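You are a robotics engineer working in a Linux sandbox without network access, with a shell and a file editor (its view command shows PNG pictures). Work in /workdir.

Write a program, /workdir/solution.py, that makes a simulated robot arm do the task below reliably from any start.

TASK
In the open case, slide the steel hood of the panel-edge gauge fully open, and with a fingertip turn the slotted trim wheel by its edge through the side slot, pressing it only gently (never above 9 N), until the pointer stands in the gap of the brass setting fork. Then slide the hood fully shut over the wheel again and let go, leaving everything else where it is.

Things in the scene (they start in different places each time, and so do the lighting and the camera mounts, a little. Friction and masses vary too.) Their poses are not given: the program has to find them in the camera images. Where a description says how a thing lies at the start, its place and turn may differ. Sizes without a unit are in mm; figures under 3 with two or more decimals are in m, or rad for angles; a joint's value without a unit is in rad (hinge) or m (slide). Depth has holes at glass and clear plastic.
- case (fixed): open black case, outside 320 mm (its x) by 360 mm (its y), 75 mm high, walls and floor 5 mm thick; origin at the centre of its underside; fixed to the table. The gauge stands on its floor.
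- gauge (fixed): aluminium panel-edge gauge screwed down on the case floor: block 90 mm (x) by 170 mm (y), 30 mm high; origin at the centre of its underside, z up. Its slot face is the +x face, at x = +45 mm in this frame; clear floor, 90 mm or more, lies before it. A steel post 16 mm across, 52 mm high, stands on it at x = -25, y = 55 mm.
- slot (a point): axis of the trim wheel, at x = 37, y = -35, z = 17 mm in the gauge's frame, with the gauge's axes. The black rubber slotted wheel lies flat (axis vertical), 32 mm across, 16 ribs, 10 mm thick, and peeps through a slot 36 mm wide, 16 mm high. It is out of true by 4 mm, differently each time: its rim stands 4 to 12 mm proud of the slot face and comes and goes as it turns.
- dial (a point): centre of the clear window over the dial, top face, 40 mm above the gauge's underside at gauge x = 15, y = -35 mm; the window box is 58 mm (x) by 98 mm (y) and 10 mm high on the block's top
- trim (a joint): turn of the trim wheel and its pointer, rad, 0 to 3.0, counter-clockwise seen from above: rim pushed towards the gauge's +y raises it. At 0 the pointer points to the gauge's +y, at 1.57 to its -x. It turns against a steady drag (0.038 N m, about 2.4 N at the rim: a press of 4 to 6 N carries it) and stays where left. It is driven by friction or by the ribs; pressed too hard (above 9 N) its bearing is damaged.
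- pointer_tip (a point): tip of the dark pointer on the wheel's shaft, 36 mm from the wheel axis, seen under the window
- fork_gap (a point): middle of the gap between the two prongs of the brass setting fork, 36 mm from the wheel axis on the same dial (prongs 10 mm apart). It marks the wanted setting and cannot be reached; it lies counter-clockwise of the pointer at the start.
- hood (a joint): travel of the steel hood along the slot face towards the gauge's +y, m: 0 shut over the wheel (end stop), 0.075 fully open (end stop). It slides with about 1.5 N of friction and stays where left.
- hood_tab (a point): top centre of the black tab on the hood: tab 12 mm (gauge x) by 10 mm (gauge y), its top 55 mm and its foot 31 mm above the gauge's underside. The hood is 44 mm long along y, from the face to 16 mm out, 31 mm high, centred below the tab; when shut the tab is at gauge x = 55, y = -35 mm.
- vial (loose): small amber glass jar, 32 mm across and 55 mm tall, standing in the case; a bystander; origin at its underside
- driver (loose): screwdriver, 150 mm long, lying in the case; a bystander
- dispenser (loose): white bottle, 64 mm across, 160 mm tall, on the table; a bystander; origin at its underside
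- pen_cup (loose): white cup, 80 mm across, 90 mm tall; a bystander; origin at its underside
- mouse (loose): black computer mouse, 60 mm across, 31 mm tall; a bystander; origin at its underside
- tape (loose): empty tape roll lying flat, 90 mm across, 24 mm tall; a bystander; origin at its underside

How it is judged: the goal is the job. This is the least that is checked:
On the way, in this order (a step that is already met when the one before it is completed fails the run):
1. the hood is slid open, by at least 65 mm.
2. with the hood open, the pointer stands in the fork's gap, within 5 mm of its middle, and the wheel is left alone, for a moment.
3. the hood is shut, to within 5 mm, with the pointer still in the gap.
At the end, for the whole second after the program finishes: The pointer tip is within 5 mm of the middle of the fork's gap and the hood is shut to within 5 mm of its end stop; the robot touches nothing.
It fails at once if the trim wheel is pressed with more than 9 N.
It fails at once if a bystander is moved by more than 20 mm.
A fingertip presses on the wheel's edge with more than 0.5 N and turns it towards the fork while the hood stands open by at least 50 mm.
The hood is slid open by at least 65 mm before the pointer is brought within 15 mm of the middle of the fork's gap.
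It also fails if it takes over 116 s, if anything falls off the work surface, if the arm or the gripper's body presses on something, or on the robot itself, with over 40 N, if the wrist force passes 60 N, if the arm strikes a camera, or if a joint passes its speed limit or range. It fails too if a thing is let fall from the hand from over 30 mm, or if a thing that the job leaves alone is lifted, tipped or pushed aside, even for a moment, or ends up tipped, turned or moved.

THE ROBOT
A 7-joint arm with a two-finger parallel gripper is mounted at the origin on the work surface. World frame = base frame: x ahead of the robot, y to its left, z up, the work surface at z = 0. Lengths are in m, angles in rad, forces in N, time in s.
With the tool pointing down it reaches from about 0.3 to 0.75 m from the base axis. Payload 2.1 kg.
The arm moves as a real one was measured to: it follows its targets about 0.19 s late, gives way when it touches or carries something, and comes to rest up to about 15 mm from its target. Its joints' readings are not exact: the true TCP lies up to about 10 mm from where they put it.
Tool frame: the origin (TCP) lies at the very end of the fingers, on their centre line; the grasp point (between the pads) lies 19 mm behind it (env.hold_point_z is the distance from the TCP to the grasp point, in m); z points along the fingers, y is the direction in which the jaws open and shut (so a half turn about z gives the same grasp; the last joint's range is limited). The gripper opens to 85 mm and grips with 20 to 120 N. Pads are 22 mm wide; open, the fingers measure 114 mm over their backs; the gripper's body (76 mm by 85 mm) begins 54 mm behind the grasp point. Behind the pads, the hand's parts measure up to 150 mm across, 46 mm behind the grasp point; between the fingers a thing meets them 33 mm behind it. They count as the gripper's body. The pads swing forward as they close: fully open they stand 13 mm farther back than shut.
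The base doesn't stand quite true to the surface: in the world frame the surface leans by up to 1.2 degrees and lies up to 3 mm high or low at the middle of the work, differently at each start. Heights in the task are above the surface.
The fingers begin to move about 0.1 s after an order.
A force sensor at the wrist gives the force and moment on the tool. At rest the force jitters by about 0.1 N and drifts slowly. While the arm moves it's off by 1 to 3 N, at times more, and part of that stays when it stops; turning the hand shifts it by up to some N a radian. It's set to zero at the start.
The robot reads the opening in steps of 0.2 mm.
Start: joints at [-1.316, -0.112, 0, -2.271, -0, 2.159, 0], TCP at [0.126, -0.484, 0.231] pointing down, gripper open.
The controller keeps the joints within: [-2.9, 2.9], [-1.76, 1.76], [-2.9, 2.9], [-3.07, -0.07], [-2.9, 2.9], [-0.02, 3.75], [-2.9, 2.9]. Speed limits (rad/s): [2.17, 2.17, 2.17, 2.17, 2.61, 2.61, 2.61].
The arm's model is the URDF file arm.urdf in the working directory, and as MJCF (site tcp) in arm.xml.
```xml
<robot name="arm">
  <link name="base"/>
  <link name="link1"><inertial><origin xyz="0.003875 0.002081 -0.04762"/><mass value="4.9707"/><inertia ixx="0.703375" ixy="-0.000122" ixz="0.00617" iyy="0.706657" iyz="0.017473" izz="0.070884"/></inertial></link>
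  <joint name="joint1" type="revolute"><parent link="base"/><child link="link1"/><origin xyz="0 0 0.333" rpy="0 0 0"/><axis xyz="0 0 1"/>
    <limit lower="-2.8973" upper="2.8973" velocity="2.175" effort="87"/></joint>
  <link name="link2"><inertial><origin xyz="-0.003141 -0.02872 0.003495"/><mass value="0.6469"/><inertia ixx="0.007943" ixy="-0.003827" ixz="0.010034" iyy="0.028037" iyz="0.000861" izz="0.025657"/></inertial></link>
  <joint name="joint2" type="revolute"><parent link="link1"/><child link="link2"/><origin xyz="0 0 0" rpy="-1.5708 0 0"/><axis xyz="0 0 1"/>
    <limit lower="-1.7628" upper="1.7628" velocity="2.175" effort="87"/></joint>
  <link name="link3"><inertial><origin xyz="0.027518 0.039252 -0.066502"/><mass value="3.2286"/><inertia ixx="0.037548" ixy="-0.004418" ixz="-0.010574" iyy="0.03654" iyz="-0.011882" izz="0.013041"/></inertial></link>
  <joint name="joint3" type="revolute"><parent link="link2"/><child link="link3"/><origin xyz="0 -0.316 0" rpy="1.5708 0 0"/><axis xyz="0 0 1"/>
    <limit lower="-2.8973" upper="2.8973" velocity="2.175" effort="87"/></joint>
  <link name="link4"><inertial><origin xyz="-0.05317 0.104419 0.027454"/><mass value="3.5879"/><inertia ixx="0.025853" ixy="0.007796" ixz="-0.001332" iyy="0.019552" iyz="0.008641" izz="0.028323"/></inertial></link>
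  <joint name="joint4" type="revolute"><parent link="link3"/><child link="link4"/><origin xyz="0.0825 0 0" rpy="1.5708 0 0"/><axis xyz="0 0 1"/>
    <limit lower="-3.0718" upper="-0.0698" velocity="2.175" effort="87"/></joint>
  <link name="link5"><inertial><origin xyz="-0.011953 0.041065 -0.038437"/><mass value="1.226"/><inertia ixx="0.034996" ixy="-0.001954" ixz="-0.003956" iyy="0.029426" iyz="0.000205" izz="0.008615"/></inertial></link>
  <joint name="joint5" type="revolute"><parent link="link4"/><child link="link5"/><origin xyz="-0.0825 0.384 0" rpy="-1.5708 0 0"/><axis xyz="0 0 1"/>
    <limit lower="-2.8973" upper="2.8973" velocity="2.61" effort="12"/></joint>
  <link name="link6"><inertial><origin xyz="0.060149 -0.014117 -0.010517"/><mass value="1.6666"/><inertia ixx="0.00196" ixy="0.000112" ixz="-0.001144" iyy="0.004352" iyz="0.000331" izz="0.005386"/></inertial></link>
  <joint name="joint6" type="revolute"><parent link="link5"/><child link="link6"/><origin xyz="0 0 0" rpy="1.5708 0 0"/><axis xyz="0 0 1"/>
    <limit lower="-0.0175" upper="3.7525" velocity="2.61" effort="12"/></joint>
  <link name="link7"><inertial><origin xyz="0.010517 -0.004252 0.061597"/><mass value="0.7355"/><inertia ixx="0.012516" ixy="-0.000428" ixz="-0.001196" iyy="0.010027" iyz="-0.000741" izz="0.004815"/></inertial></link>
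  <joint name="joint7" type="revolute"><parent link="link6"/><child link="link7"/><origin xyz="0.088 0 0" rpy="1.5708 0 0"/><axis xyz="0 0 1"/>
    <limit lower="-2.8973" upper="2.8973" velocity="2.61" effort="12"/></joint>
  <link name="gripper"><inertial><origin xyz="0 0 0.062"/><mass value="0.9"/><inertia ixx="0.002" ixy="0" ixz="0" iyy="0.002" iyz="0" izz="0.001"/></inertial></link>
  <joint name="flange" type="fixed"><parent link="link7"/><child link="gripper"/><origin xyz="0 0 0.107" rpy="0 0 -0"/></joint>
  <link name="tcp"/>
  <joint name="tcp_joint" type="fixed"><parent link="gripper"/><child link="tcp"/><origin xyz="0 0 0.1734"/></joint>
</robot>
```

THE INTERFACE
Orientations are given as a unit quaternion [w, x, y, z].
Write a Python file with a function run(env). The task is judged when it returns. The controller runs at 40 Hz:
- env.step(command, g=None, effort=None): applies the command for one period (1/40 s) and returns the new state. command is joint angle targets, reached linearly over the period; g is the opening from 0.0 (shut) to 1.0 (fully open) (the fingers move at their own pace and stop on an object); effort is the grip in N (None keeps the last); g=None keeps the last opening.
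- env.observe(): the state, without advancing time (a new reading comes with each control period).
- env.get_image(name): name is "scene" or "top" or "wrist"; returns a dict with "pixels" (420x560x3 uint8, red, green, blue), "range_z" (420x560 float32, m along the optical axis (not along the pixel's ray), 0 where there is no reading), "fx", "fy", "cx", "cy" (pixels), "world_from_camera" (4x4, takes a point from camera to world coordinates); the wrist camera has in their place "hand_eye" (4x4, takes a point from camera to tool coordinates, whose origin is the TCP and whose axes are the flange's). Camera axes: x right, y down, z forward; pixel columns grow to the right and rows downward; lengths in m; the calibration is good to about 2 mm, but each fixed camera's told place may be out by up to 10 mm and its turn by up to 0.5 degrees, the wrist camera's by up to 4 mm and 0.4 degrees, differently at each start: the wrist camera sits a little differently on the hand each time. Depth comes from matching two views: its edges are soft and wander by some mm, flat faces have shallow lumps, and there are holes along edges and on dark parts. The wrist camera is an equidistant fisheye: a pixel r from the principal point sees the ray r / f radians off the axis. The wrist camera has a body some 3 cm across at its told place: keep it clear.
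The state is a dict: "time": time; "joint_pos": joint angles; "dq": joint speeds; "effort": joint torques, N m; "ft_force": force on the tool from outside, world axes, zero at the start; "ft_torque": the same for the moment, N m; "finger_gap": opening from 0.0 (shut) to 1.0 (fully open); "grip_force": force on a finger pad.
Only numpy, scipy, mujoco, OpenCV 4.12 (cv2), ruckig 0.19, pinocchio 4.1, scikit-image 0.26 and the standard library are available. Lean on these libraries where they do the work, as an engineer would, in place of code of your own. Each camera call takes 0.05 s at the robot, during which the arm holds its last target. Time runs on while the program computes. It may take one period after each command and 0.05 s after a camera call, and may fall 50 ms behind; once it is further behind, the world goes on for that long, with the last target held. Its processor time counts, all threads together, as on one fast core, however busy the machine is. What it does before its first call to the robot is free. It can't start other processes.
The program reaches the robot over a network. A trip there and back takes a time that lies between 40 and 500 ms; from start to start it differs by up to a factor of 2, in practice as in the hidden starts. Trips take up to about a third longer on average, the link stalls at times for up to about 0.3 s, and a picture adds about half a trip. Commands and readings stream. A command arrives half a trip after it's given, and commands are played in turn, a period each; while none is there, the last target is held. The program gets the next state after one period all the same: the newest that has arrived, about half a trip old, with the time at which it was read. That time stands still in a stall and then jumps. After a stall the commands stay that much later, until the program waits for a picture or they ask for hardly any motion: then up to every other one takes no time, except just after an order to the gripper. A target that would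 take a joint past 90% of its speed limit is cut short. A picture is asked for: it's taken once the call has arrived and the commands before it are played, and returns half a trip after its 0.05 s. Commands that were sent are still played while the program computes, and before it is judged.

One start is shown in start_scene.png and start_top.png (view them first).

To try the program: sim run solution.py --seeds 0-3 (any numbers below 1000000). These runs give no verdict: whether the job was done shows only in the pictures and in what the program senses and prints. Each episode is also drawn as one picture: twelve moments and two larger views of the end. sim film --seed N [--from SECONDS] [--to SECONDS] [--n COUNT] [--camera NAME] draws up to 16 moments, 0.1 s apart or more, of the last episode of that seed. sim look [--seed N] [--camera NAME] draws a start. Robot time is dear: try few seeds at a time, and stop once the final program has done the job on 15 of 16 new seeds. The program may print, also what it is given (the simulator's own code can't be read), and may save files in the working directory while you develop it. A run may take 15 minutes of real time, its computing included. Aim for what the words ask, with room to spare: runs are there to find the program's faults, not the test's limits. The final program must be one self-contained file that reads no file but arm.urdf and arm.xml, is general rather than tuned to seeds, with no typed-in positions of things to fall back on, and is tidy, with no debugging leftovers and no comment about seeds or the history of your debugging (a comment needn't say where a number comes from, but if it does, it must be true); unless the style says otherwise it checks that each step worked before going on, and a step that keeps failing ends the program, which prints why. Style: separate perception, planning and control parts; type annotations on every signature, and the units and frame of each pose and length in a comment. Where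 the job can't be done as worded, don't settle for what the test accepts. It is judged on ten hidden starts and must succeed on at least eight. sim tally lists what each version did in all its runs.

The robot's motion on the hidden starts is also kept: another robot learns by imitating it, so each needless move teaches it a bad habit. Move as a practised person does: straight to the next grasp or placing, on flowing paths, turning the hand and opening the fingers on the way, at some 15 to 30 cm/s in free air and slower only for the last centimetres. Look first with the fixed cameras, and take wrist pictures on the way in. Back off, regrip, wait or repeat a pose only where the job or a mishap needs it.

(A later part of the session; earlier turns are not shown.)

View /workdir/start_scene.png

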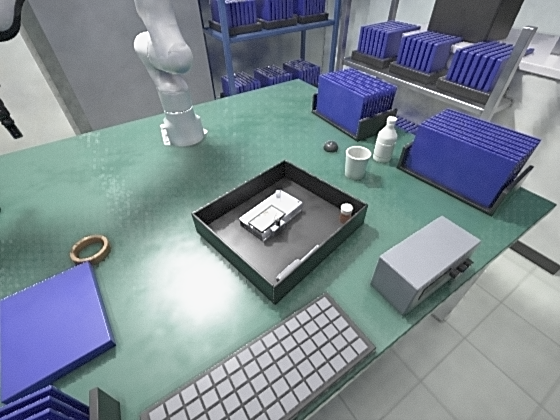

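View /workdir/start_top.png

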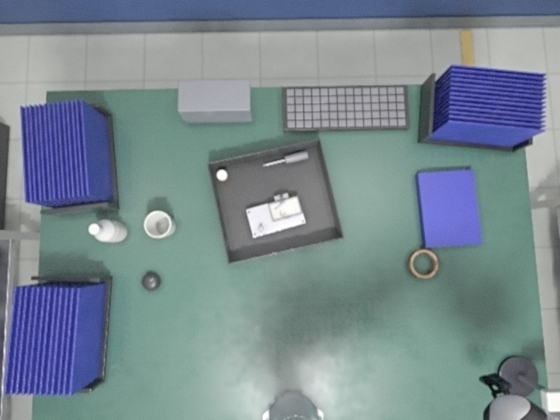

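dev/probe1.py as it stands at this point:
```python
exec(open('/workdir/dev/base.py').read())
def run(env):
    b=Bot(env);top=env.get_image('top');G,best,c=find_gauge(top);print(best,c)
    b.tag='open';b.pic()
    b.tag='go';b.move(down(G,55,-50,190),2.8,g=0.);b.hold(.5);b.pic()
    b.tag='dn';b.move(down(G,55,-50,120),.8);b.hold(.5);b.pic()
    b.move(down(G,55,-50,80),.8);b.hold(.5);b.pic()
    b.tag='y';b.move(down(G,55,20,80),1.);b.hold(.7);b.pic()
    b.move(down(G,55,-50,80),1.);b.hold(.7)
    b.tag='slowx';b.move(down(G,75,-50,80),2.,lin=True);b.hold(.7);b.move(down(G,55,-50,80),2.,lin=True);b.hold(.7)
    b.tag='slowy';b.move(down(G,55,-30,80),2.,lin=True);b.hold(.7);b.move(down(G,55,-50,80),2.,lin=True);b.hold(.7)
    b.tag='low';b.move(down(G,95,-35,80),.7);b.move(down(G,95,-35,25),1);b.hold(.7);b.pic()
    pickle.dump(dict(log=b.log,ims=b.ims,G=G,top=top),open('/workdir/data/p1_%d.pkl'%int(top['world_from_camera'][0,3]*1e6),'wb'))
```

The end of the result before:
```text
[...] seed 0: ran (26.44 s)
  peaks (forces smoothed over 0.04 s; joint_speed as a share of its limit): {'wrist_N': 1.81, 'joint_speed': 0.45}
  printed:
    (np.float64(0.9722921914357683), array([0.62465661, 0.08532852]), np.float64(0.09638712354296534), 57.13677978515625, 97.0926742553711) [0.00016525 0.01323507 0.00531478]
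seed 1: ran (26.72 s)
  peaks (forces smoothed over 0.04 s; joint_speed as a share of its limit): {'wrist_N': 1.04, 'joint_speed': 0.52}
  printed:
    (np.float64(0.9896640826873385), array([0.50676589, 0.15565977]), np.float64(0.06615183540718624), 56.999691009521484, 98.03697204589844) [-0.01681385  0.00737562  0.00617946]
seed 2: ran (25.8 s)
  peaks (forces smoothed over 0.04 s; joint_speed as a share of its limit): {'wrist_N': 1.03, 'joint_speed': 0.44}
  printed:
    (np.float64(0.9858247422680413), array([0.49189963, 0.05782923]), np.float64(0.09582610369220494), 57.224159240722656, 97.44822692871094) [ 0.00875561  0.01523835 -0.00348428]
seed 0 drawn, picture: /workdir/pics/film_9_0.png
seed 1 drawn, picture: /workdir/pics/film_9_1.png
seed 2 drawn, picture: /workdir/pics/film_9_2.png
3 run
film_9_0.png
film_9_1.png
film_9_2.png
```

```bash
cd /workdir; cat > dev/plot.py <<'E'
import numpy as np,cv2
COL=[(0,0,220),(0,150,0),(220,0,0),(0,150,200),(180,0,180),(150,150,0),(0,0,0)]
def plot(panels,fn,W=1500,H=230,marks=()):
    out=[]
    t0=min(p[1].min() for p in panels);t1=max(p[1].max() for p in panels)
    for name,t,Y in panels:
        Y=np.asarray(Y,float).reshape(len(t),-1);im=np.full((H,W,3),255,np.uint8);lo,hi=np.nanmin(Y),np.nanmax(Y)+1e-9
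        X=lambda t:(50+(t-t0)/(t1-t0)*(W-60));F=lambda y:(H-15-(y-lo)/(hi-lo)*(H-30))
        st=10**np.floor(np.log10((hi-lo)/2.5));st*=[1,2,5][int((hi-lo)/st>10)+int((hi-lo)/st>18)]
        for y in np.arange(np.ceil(lo/st)*st,hi,st):
            cv2.line(im,(50,int(F(y))),(W,int(F(y))),(220,220,220));cv2.putText(im,'%g'%round(y,4),(2,int(F(y))+4),0,.4,(0,0,0))
        for x in np.arange(np.ceil(t0),t1):
            cv2.line(im,(int(X(x)),0),(int(X(x)),H),(230,230,230));cv2.putText(im,'%d'%x,(int(X(x)),H-2),0,.35,(0,0,0))
        for x,l in marks:
            if t0<=x<=t1:cv2.line(im,(int(X(x)),0),(int(X(x)),H),(150,200,255));cv2.putText(im,l,(int(X(x)),28),0,.35,(0,80,160))
        for j in range(Y.shape[1]):cv2.polylines(im,[np.c_[X(t),F(Y[:,j])].astype(np.int32)],False,COL[j%7],1,cv2.LINE_AA)
        cv2.putText(im,name,(60,14),0,.5,(0,0,0));out.append(im)
    cv2.imwrite(fn,np.vstack(out))
E
cat > dev/v1.py <<'E'
exec(open('dev/base.py').read());exec(open('dev/plot.py').read())
import glob
fs=sorted(glob.glob('data/p1_*'))
rows=[]
for f in fs:
    d=pickle.load(open(f,'rb'));rows.append(np.hstack([d['ims'][i]['pixels'][...,::-1] for i in(1,3,5)]))
cv2.imwrite('a.png',np.vstack(rows))
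cv2.imwrite('b.png',cv2.resize(d['ims'][2]['pixels'][...,::-1],None,fx=2.5,fy=2.5,interpolation=cv2.INTER_CUBIC))
k=Kin();L=d['log'];t=np.array([l['time'] for l in L]);Gi=np.linalg.inv(d['G'])
P=np.array([(Gi@k.fk(l['joint_pos']))[:3,3] for l in L])*1e3;C=np.array([(Gi@k.fk(l['cmd']))[:3,3] for l in L])*1e3
m=t>4
plot([('pos',t[m],np.c_[P,C][m]),('err',t[m],np.clip(C-P,-10,10)[m]),('F',t[m],np.array([l['ft_force'] for l in L])[m]),('qerr',t[m],np.clip([l['cmd']-l['joint_pos'] for l in L],-.02,.02)[m]),('eff-g',t[m],np.array([l['effort']-k.grav(l['joint_pos']) for l in L])[m])],'c.png')
E
python dev/v1.py
```

View /workdir/a.png

View /workdir/b.png

View /workdir/c.png

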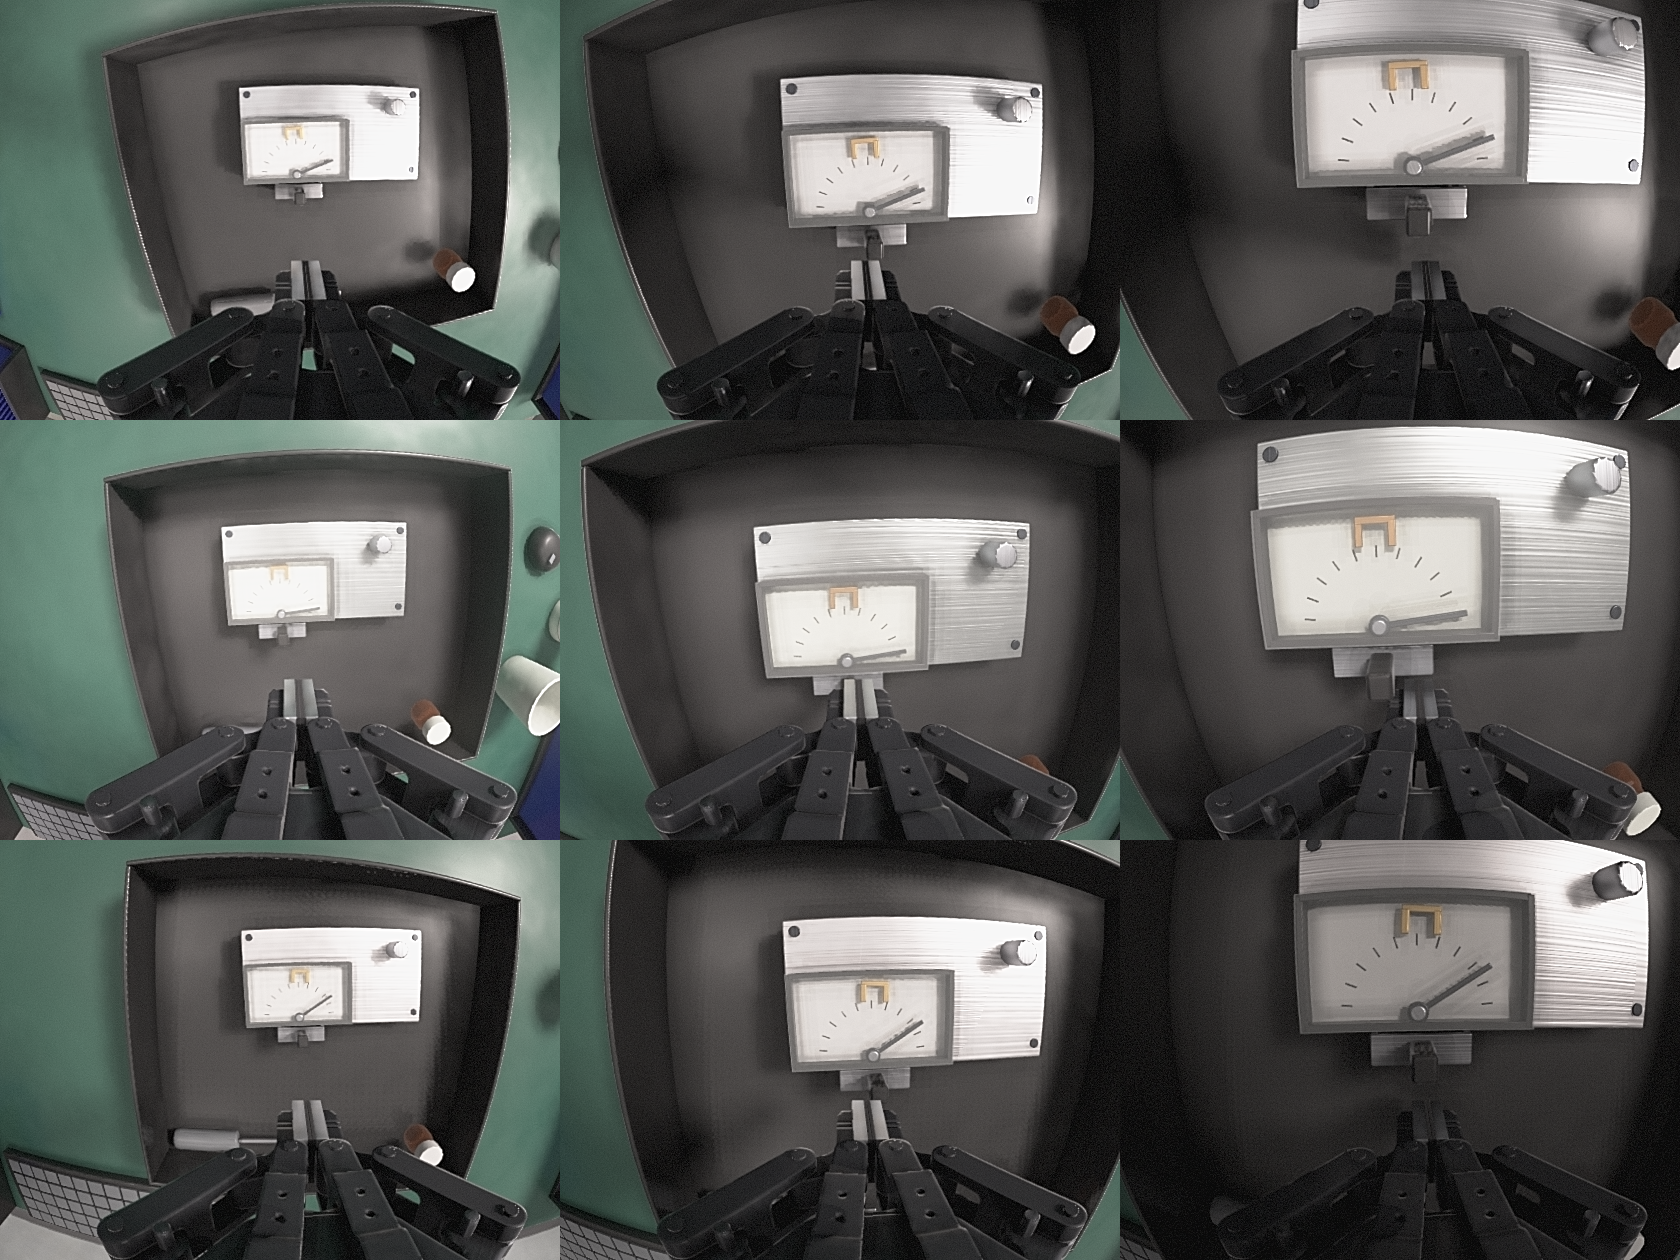

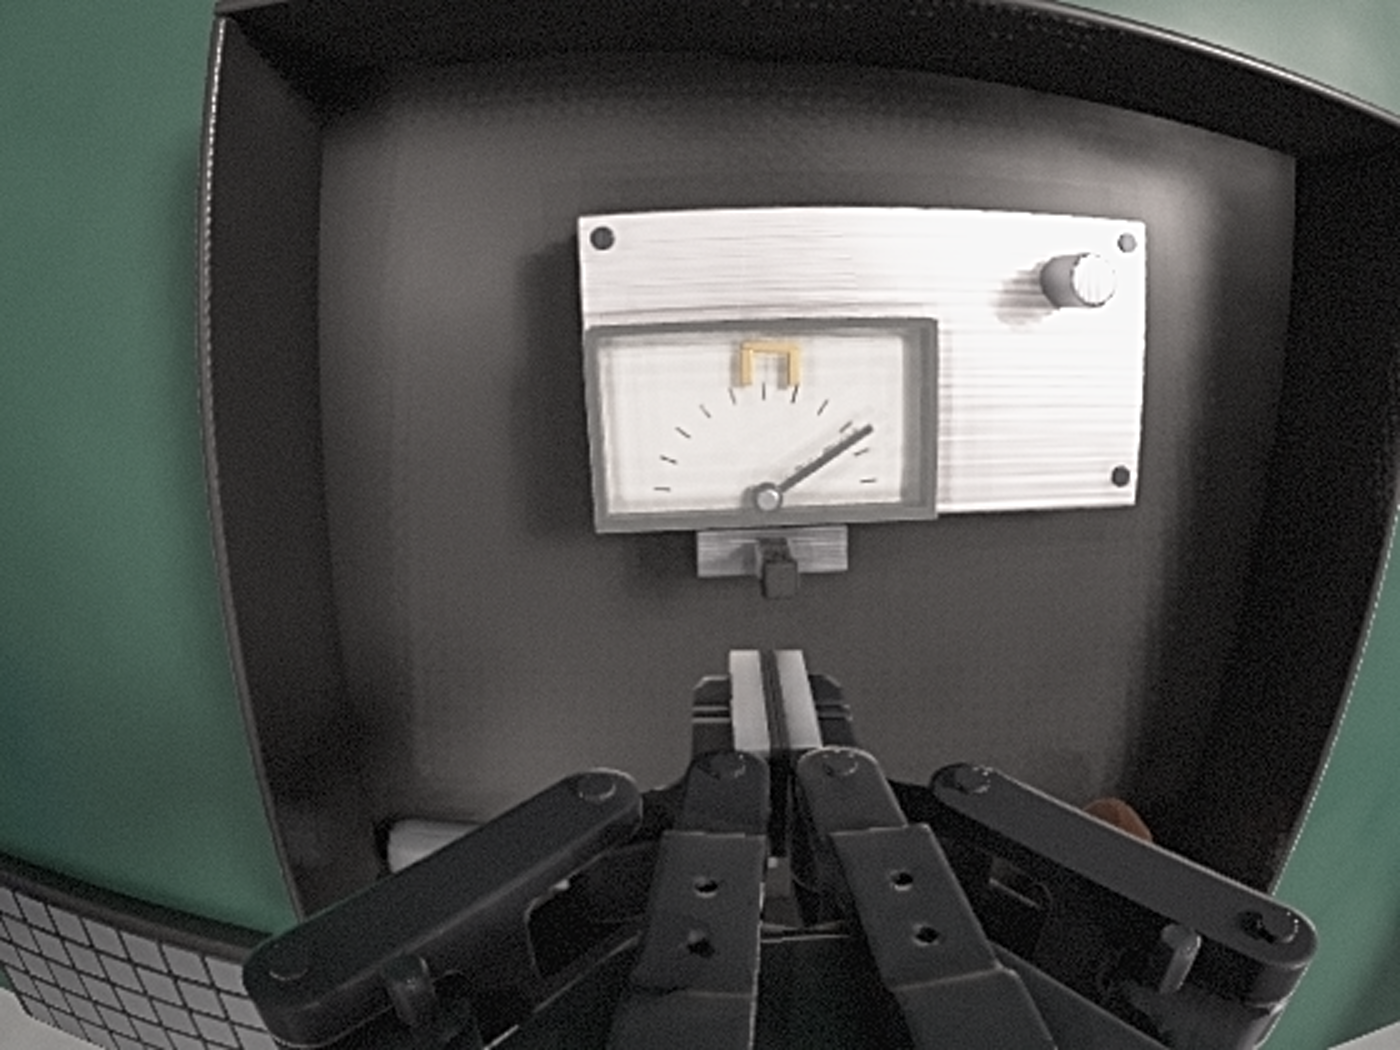

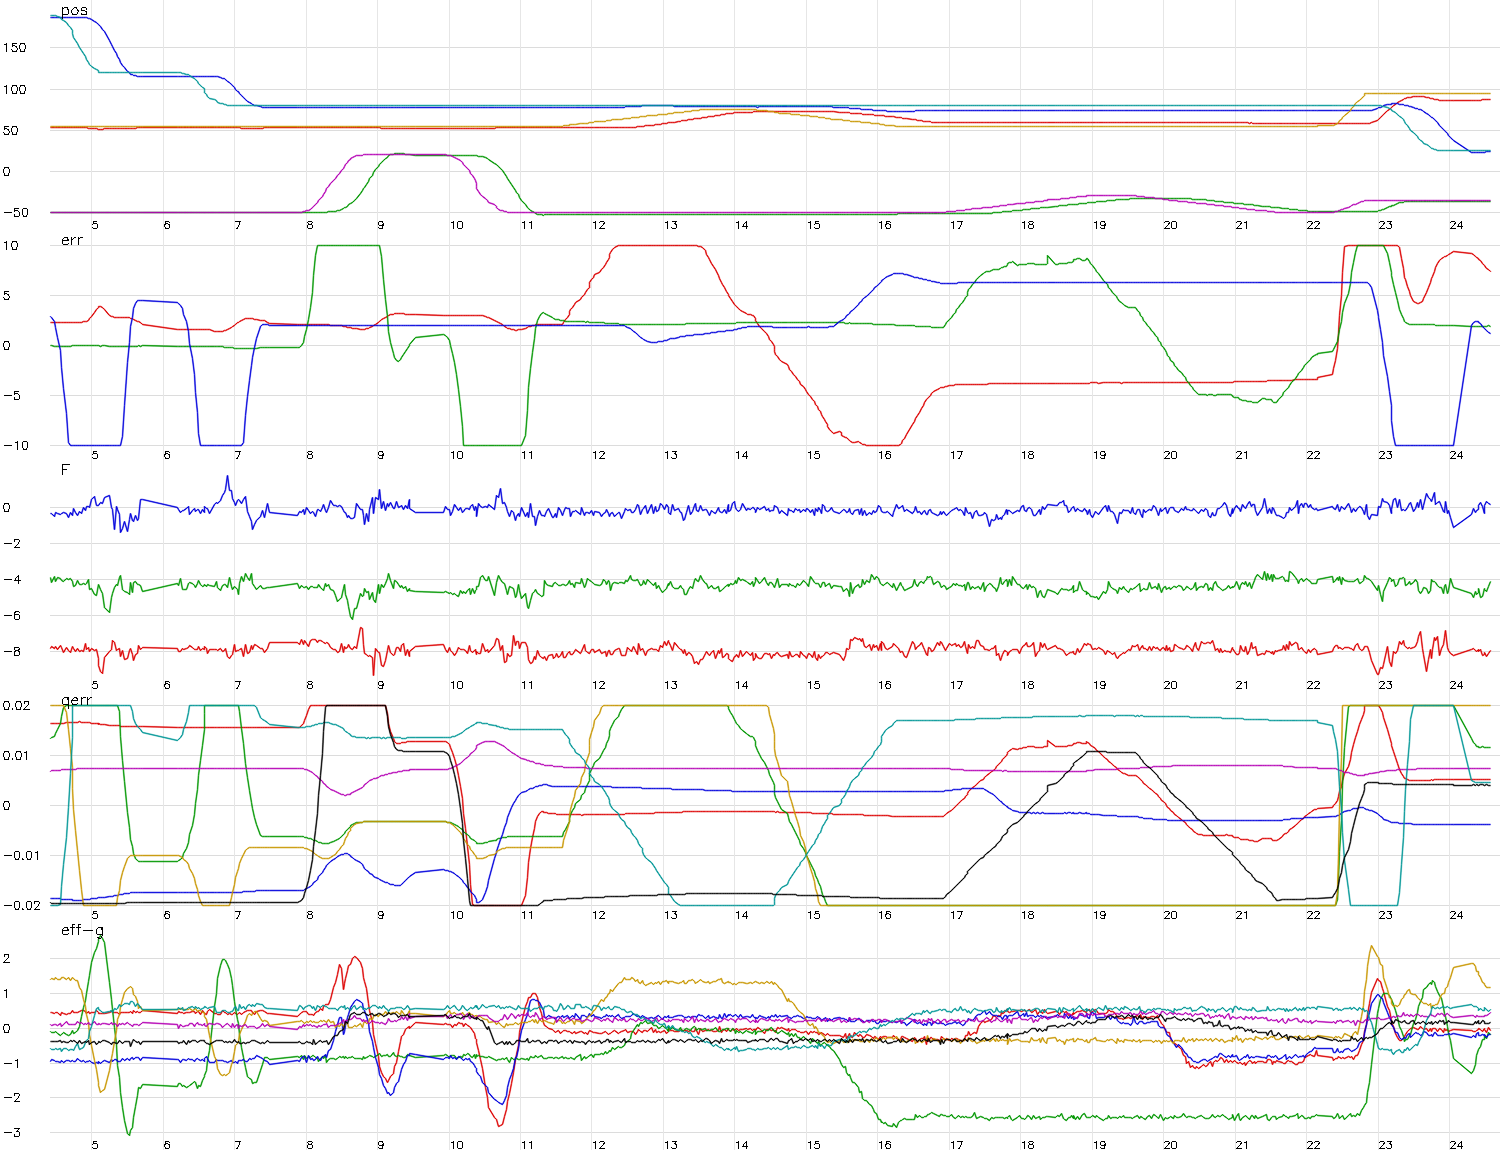

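```bash
cd /workdir; cat > dev/id.py <<'E'
exec(open('dev/base.py').read());exec(open('dev/plot.py').read())
import glob
np.set_printoptions(precision=3,suppress=True,linewidth=160)
k=Kin()
for f in sorted(glob.glob('data/p1_*')):
    d=pickle.load(open(f,'rb'));L=d['log']
    t=np.array([l['time'] for l in L]);q=np.array([l['joint_pos'] for l in L]);dq=np.array([l['dq'] for l in L]);c=np.array([l['cmd'] for l in L])
    tau=np.array([l['effort']-k.grav(l['joint_pos']) for l in L]);J=np.array([k.jac(x) for x in q])
    print(f,'dt',np.unique(np.round(np.diff(t),3),return_counts=True))
    tags=np.array([l['tag'] for l in L])
    idx=np.where((tags!='go')|(np.arange(len(L))>30))[0];idx=idx[idx>30]
    res=[]
    for n in range(2,22):
        rows=[];y=[]
        for i in idx:
            if t[i]-t[i-25]>25*DT+.06:continue
            e=c[i-n]-q[i];Jp,Jr=J[i][:3],J[i][3:]
            rows.append(np.c_[np.diag(e),Jp.T@Jp@e,Jr.T@Jr@e,-np.diag(dq[i]),-Jp.T@Jp@dq[i],-Jr.T@Jr@dq[i],np.eye(7)]);y.append(tau[i])
        A=np.vstack(rows);y=np.concatenate(y);w=np.ones(len(y))
        for it in range(5):
            x=np.linalg.lstsq(A*w[:,None],y*w,rcond=None)[0];r=A@x-y;w=1/np.sqrt(1+(r/.1)**2)
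        res.append((np.mean(abs(r)),n,x))
    r,n,x=min(res,key=lambda a:a[0]);print(r,n,'\nK',x[:9],'\nD',x[9:18],'\nb',x[18:])
E
python dev/id.py
```

```text
data/p1_490668.pkl dt (array([0.   , 0.008, 0.017, 0.025, 0.033, 0.042, 0.05 , 0.058, 0.067, 0.075, 0.083, 0.117, 0.158, 0.183, 0.2  , 0.325, 0.358]), array([ 46,  45,  98, 563,  72,  25,  13,   8,   2,   8,   2,   1,   1,   1,   1,   3,   1]))
0.11475718678913728 10 
K [ 48.561  50.74   40.666  25.662  23.069  30.573  15.475 202.557   7.165] 
D [ 7.23  10.726  2.921  5.923  1.679  5.137  2.321 20.496  1.215] 
b [-0.267 -0.137 -0.165 -0.087 -0.225 -0.024 -0.035]
data/p1_500223.pkl dt (array([0.   , 0.008, 0.017, 0.025, 0.033, 0.042, 0.05 , 0.058, 0.067, 0.075, 0.092, 0.1  , 0.492, 0.5  , 0.517]), array([ 35,  50,  67, 644,  25,  24,  15,   6,   8,   5,   3,   4,   1,   2,   1]))
0.13026792844931206 14 
K [ 48.971  49.328  41.331  22.289  24.055  35.232  16.261 248.299   6.628] 
D [ 7.383  9.152  3.995  5.223  2.168  6.319  1.892 23.624  1.068] 
b [ 0.149  0.176  0.177  0.155 -0.191 -0.005 -0.025]
data/p1_502913.pkl dt (array([0.   , 0.008, 0.017, 0.025, 0.033, 0.042, 0.05 , 0.058, 0.067, 0.075, 0.083, 0.092, 0.117, 0.208, 0.25 , 0.392, 0.4  , 0.45 , 0.492]), array([ 58,  43,  73, 611,  35,  22,  13,   9,   8,   4,   5,   2,   1,   1,   1,   1,   1,   1,   1]))
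0.1553754444262393 13 
K [ 39.698  53.23   50.725  20.711  47.083  31.337  19.441 192.949   3.867] 
D [ 6.599 11.318  3.882  5.979  4.926  4.088  2.782 16.963  0.697] 
b [-0.429 -0.284 -0.227  0.117 -0.15   0.016  0.061]
```

```bash
cd /workdir; cat > dev/id.py <<'E'
exec(open('dev/base.py').read());exec(open('dev/plot.py').read())
import glob
np.set_printoptions(precision=3,suppress=True,linewidth=160)
k=Kin()
for f in sorted(glob.glob('data/p1_*')):
    d=pickle.load(open(f,'rb'));L=d['log']
    t=np.array([l['time'] for l in L]);q=np.array([l['joint_pos'] for l in L]);dq=np.array([l['dq'] for l in L]);c=np.array([l['cmd'] for l in L])
    tau=np.array([l['effort']-k.grav(l['joint_pos']) for l in L]);J=np.array([k.jac(x) for x in q])
    tags=np.array([l['tag'] for l in L]);N=np.arange(len(L))
    idx=np.array([i for i in N if i>130 and (np.abs(c[i]-c[i-20]).max()<1e-4 or tags[i][:4]=='slow')])
    res=[]
    for n in range(4,20):
        rows=[];y=[]
        for i in idx:
            e=c[i-n]-q[i];Jp,Jr=J[i][:3],J[i][3:]
            rows.append(np.c_[np.diag(e),Jp.T@Jp@e,Jr.T@Jr@e,-np.diag(dq[i]),-Jp.T@Jp@dq[i],-Jr.T@Jr@dq[i],np.eye(7)]);y.append(tau[i])
        A=np.vstack(rows);y=np.concatenate(y);w=np.ones(len(y))
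        for it in range(5):
            x=np.linalg.lstsq(A*w[:,None],y*w,rcond=None)[0];r=A@x-y;w=1/np.sqrt(1+(r/.1)**2)
        res.append((np.mean(abs(r)),n,x,r))
    r,n,x,rr=min(res,key=lambda a:a[0]);print(r,n,'\nK',x[:9],'\nD',x[9:18],'\nb',x[18:])
    print('fric',[ (np.round(np.median(tau[idx][dq[idx][:,j]>.004,j]),2),np.round(np.median(tau[idx][dq[idx][:,j]<-.004,j]),2)) for j in range(7)])
m=t>10
plot([('res',t[idx],rr.reshape(-1,7))]+[('tau, dq*30 j%d'%(j+1),t[m],np.c_[tau[m,j],np.clip(dq[m,j]*30,-2,2)]) for j in (0,1,2,3,5)],'c.png')
E
python dev/id.py 2>&1 | sed 's/np.float64//g'
```

View /workdir/c.png

```text
numpy/_core/fromnumeric.py:3860: RuntimeWarning: Mean of empty slice.
  return _methods._mean(a, axis=axis, dtype=dtype,
numpy/_core/_methods.py:144: RuntimeWarning: invalid value encountered in scalar divide
  ret = ret.dtype.type(ret / rcount)
0.05543596567570051 12 
K [ 42.562  49.455  49.936  24.131 128.861  35.973  15.587 270.397   7.24 ] 
D [-2.464  8.662  1.265  6.42   0.698  9.752 -3.299 26.19   0.218] 
b [-0.281 -0.026 -0.209 -0.178  1.026 -0.059 -0.038]
fric [((0.45), (-0.97)), ((-0.01), (-2.2)), ((0.23), (-1.13)), ((1.09), (-0.53)), ((nan), (nan)), ((0.65), (nan)), ((0.41), (nan))]
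0.052225648020705284 14 
K [ 46.55   49.     44.439  25.747 131.492  33.86   15.089 259.515   9.191] 
D [ 0.531  9.175  1.154 11.702 -2.774 13.525  3.985 20.076  0.308] 
b [ 0.086  0.217  0.104  0.178  0.757 -0.015 -0.005]
fric [((0.88), (-0.53)), ((0.25), (-1.98)), ((0.63), (-0.83)), ((1.42), (-0.22)), ((nan), (nan)), ((0.7), (nan)), ((0.38), (nan))]
0.061477541477156984 13 
K [ 29.252  52.115  65.373  22.907 196.784  31.548  19.221 221.359   4.602] 
D [ -9.184  11.019   2.135   8.703 -12.929   7.545   9.949  10.153   1.89 ] 
b [-0.501 -0.231 -0.317  0.163 -1.25   0.038  0.065]
fric [((0.47), (-0.96)), ((-0.03), (-2.56)), ((0.37), (nan)), ((1.32), (-0.35)), ((nan), (nan)), ((0.57), (-0.63)), ((nan), (nan))]
```

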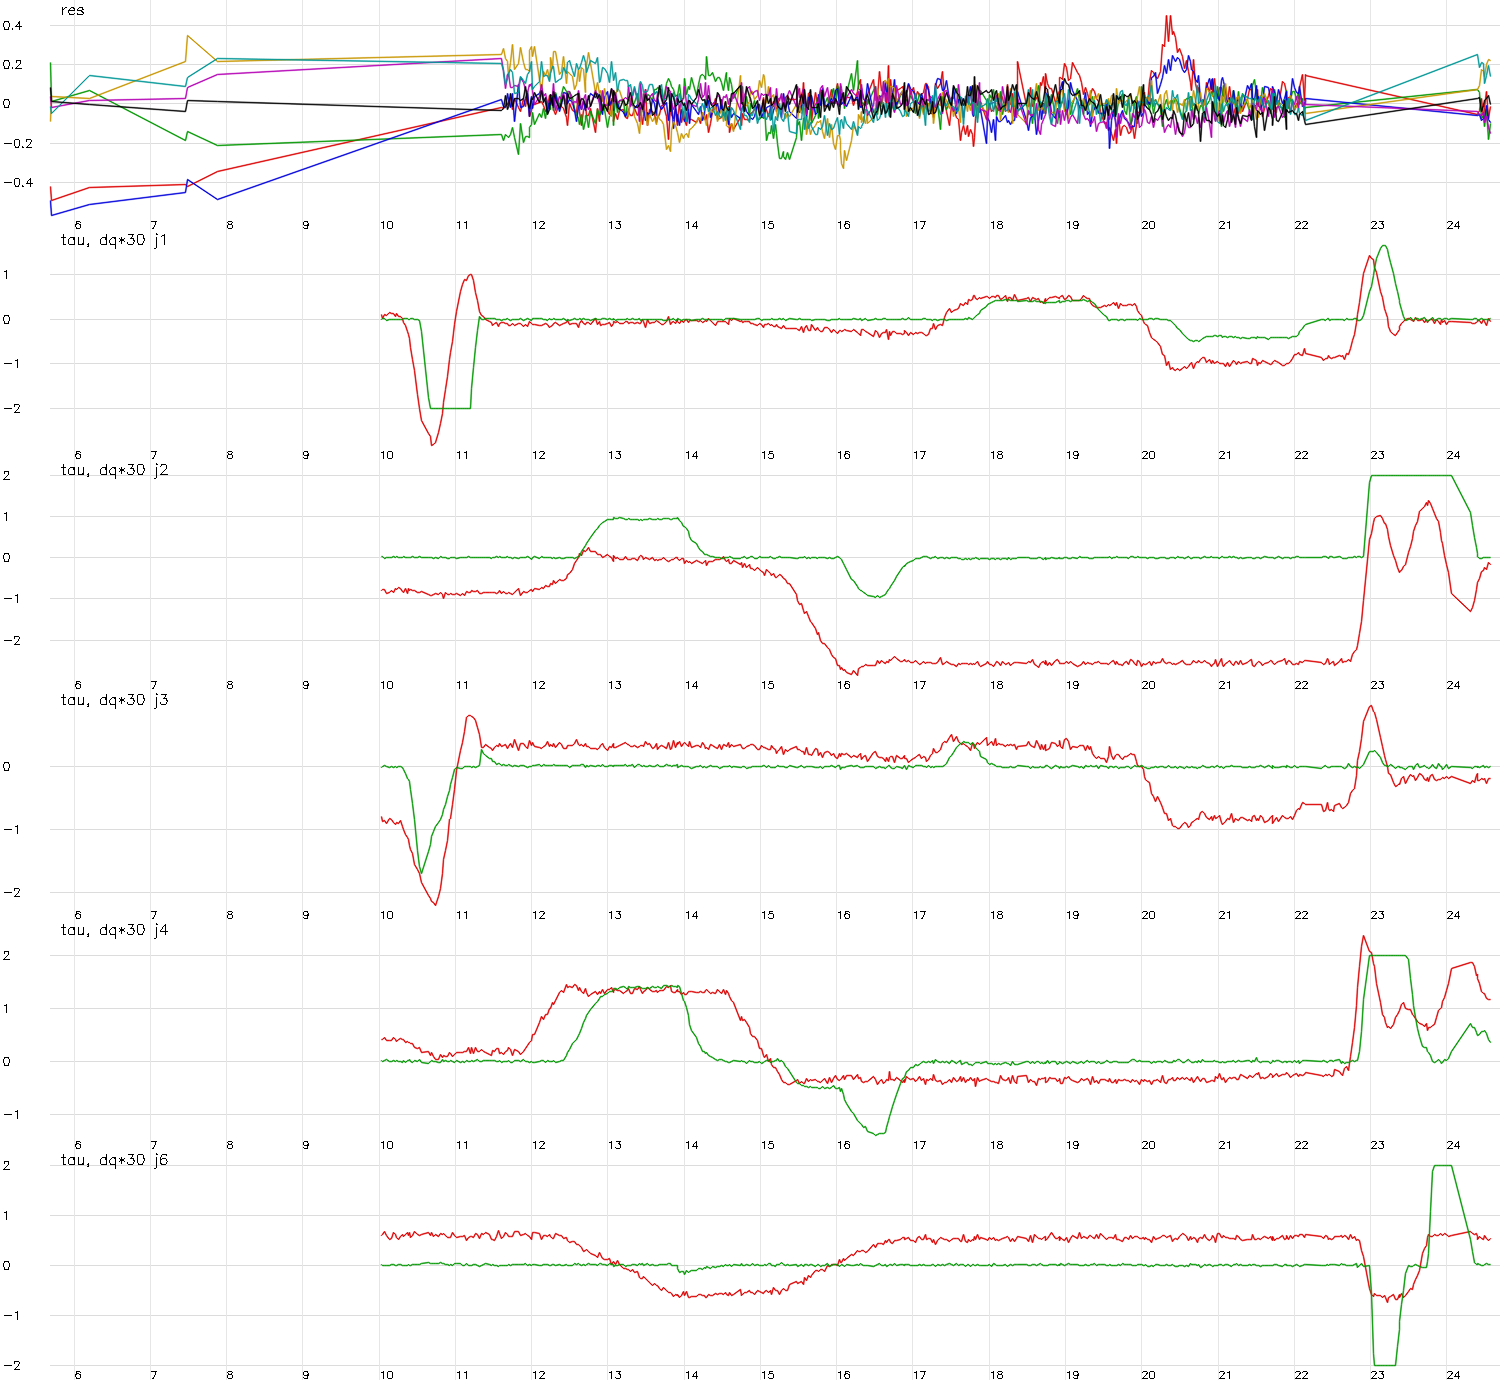

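```bash
cd /workdir; cat > dev/vis.py <<'E'
def project(im,Pc):
    r=np.hypot(Pc[...,0],Pc[...,1])+1e-12;th=np.arctan2(r,Pc[...,2])
    return np.stack([im['cx']+im['fx']*th*Pc[...,0]/r,im['cy']+im['fy']*th*Pc[...,1]/r],-1)
def tf(T,P):return P@T[:3,:3].T+T[:3,3]
def sample(a,uv):return cv2.remap(a,uv[...,0].astype(np.float32),uv[...,1].astype(np.float32),cv2.INTER_LINEAR)
def ortho(im,CG,z,x0=-70,x1=90,y0=-110,y1=110,s=3):
    x,y=np.meshgrid(np.arange(x0,x1,1/s),np.arange(y0,y1,1/s),indexing='ij')
    return sample(im['pixels'],project(im,tf(CG,np.stack([x,y,0*x+z],-1)/1e3)))[...,::-1].copy()
EDG=[((-45,-82,30),(-45,82,30),(1,0)),((-42,85,30),(42,85,30),(0,-1)),((45,22,30),(45,82,30),(-1,0)),((-42,-85,30),(-20,-85,30),(0,1)),
 ((-10,-84,40),(41,-84,40),(0,1)),((44,-81,40),(44,-62,40),(-1,0)),((44,-8,40),(44,11,40),(-1,0))]
def fit(im,CG,edges=EDG,sched=(22,8,3,2)):
    P=[];Nn=[]
    for a,b,n in edges:
        a,b=np.array(a),np.array(b);m=int(np.linalg.norm(b-a)/3)+1;P.append(np.linspace(a,b,m));Nn.append(np.tile([*n,0],(m,1)))
    eid=np.concatenate([[i]*len(p) for i,p in enumerate(P)]);P=np.vstack(P)/1e3;Nn=np.vstack(Nn).astype(float)
    g=cv2.GaussianBlur(cv2.cvtColor(im['pixels'],cv2.COLOR_RGB2GRAY).astype(np.float32),(0,0),.7)
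    from scipy.optimize import least_squares
    C0=CG.copy();x=np.zeros(6)
    def pose(x):
        D=np.eye(4);D[:3,:3]=Rot.from_rotvec(x[3:]).as_matrix();D[:3,3]=x[:3];return C0@D
    for R in sched:
        s=np.linspace(-R,R,int(R*8)+1)/1e3;C=pose(x)
        pr=sample(g,project(im,tf(C,P[:,None]+s[None,:,None]*Nn[:,None])))
        gr=np.gradient(pr,axis=1);j=gr.argmax(1);Q=P+s[j,None]*Nn
        uv=project(im,tf(C,Q));tn=project(im,tf(C,Q+1e-4*np.cross(Nn,[0,0,1])))-uv;n=tn[:,::-1]*[1,-1];n/=np.linalg.norm(n,axis=1)[:,None]
        ok=(uv[:,0]>3)&(uv[:,0]<556)&(uv[:,1]>3)&(uv[:,1]<416)
        f=lambda x:np.r_[(((project(im,tf(pose(x),P))-uv)*n).sum(1))*ok,x[:3]/.03,x[3:]/[.01,.01,.05]]
        x=least_squares(f,x,loss='cauchy' if R<10 else 'soft_l1',f_scale=.7,x_scale=.01).x
    r=f(x)[:-6]
    return pose(x),x,[round(np.median(r[eid==i]),1) for i in range(len(edges))]
E
cat > dev/v2.py <<'E'
exec(open('dev/base.py').read());exec(open('dev/vis.py').read())
import glob
np.set_printoptions(precision=1,suppress=True,linewidth=160)
k=Kin();rows=[];big=[]
for f in sorted(glob.glob('data/p1_*')):
    d=pickle.load(open(f,'rb'));G=d['G'];row=[]
    for im in d['ims'][1:]:
        WC=k.fk(im['state']['joint_pos'])@im['hand_eye']
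        CG,x,r=fit(im,np.linalg.inv(WC)@G);G=WC@CG;E=np.linalg.inv(d['G'])@G
        print(tf(E,np.array([.05,-.035,.03]))*1e3-[50,-35,30],np.degrees(Rot.from_matrix(E[:3,:3]).as_rotvec()),np.array(r))
    im=d['ims'][1];z=im['range_z'];h=cv2.applyColorMap(np.clip((z-.1)/.3*255,0,255).astype(np.uint8),cv2.COLORMAP_JET);h[z==0]=0;rows.append(h)
    im=d['ims'][-1];o=ortho(im,CG,32,-25,65,-95,25,7)
    for x in range(-20,65,10):cv2.line(o,(0,(x+25)*7),(15,(x+25)*7),(0,0,255));cv2.putText(o,str(x),(16,(x+25)*7+4),0,.4,(0,0,255))
    for y in range(-85,25,10):cv2.line(o,((y+95)*7,0),((y+95)*7,15),(0,0,255));cv2.putText(o,str(y),((y+95)*7,26),0,.4,(0,0,255))
    cv2.circle(o,(60*7,62*7),36*7,(0,255,0));cv2.circle(o,(60*7,62*7),2,(0,0,255))
    big.append(o)
cv2.imwrite('a.png',np.hstack(rows));cv2.imwrite('b.png',np.vstack([np.hstack(big[:2]),np.hstack([big[2],cv2.resize(cv2.convertScaleAbs(d['ims'][2]['pixels'][230:335,235:375,::-1],alpha=2),None,fx=6,fy=6,interpolation=cv2.INTER_CUBIC)])]))
E
python dev/v2.py
```

View /workdir/a.png

View /workdir/b.png

```text
[ -2.  -10.8   2.5] [ 0.  -2.3  0.7] [-0.   0.   0.1  0.3 -0.1 -0.3 -0. ]
[-2.1 -8.5  1.5] [ 0.2 -1.9  0.9] [-0.   0.  -0.3  0.1  0.1  0.  -0.3]
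[-2.4 -7.2  1.4] [ 0.2 -1.8  1. ] [ 0.   0.  -0.4  0.  -0.   0.  -0. ]
[-0.5 -6.1  2.8] [-0.4 -1.6  1.1] [-0.   0.4 -0.4  0.   0.3 -0.7  0. ]
[-3.  -6.2  2.2] [-0.5 -1.5  1. ] [ 0.   0.   0.  -0.1 -0.   0.   0. ]
[ 9.7 10.4 -2.5] [14.8 16.2  3.5] [-0.1  0.2  0.2 -0.8  0.2 -0.1 -1.5]
[  8.8  22.7 -14.6] [21.8 15.5  3.5] [ 0.  -0.2  0.2  0.1 -0.3  0.7 -0.2]
[10.  35.7 -8.9] [12.1 -2.7  0.5] [ 0.  -0.2  0.  -0.  -0.8 -1.   1.9]
[ 9.5 40.5 12.9] [ 9.5 -1.3  8.8] [-0.3 -0.   0.6  0.1 -0.4  0.2 -0.4]
[ 7.4 30.2 -2.7] [ 8.4 -0.4 -1.6] [ 0.   0.   0.  -0.2 -0.1 -2.2  1.1]
[  0.1 -12.3   0.8] [-0.1 -0.1  1.3] [-0.   0.   0.  -0.  -0.   0.1 -0.2]
[-0.4 -9.2  1. ] [-0.3 -0.1  1.4] [-0.   0.  -0.  -0.3  0.   0.1  0. ]
[-0.7 -7.5  1.5] [-0.6 -0.2  1.5] [-0.  -0.  -0.3 -0.4  0.1 -0.   0. ]
[ 1.3 -7.   3.9] [-0.8 -0.5  1.4] [-0.   0.1 -0.4 -0.3  0.5 -0.3  0. ]
[-1.9 -5.9  4.8] [-2.3 -1.2  1.2] [ 0.   0.1 -2.1  0.  -0.   0.   0.5]
```

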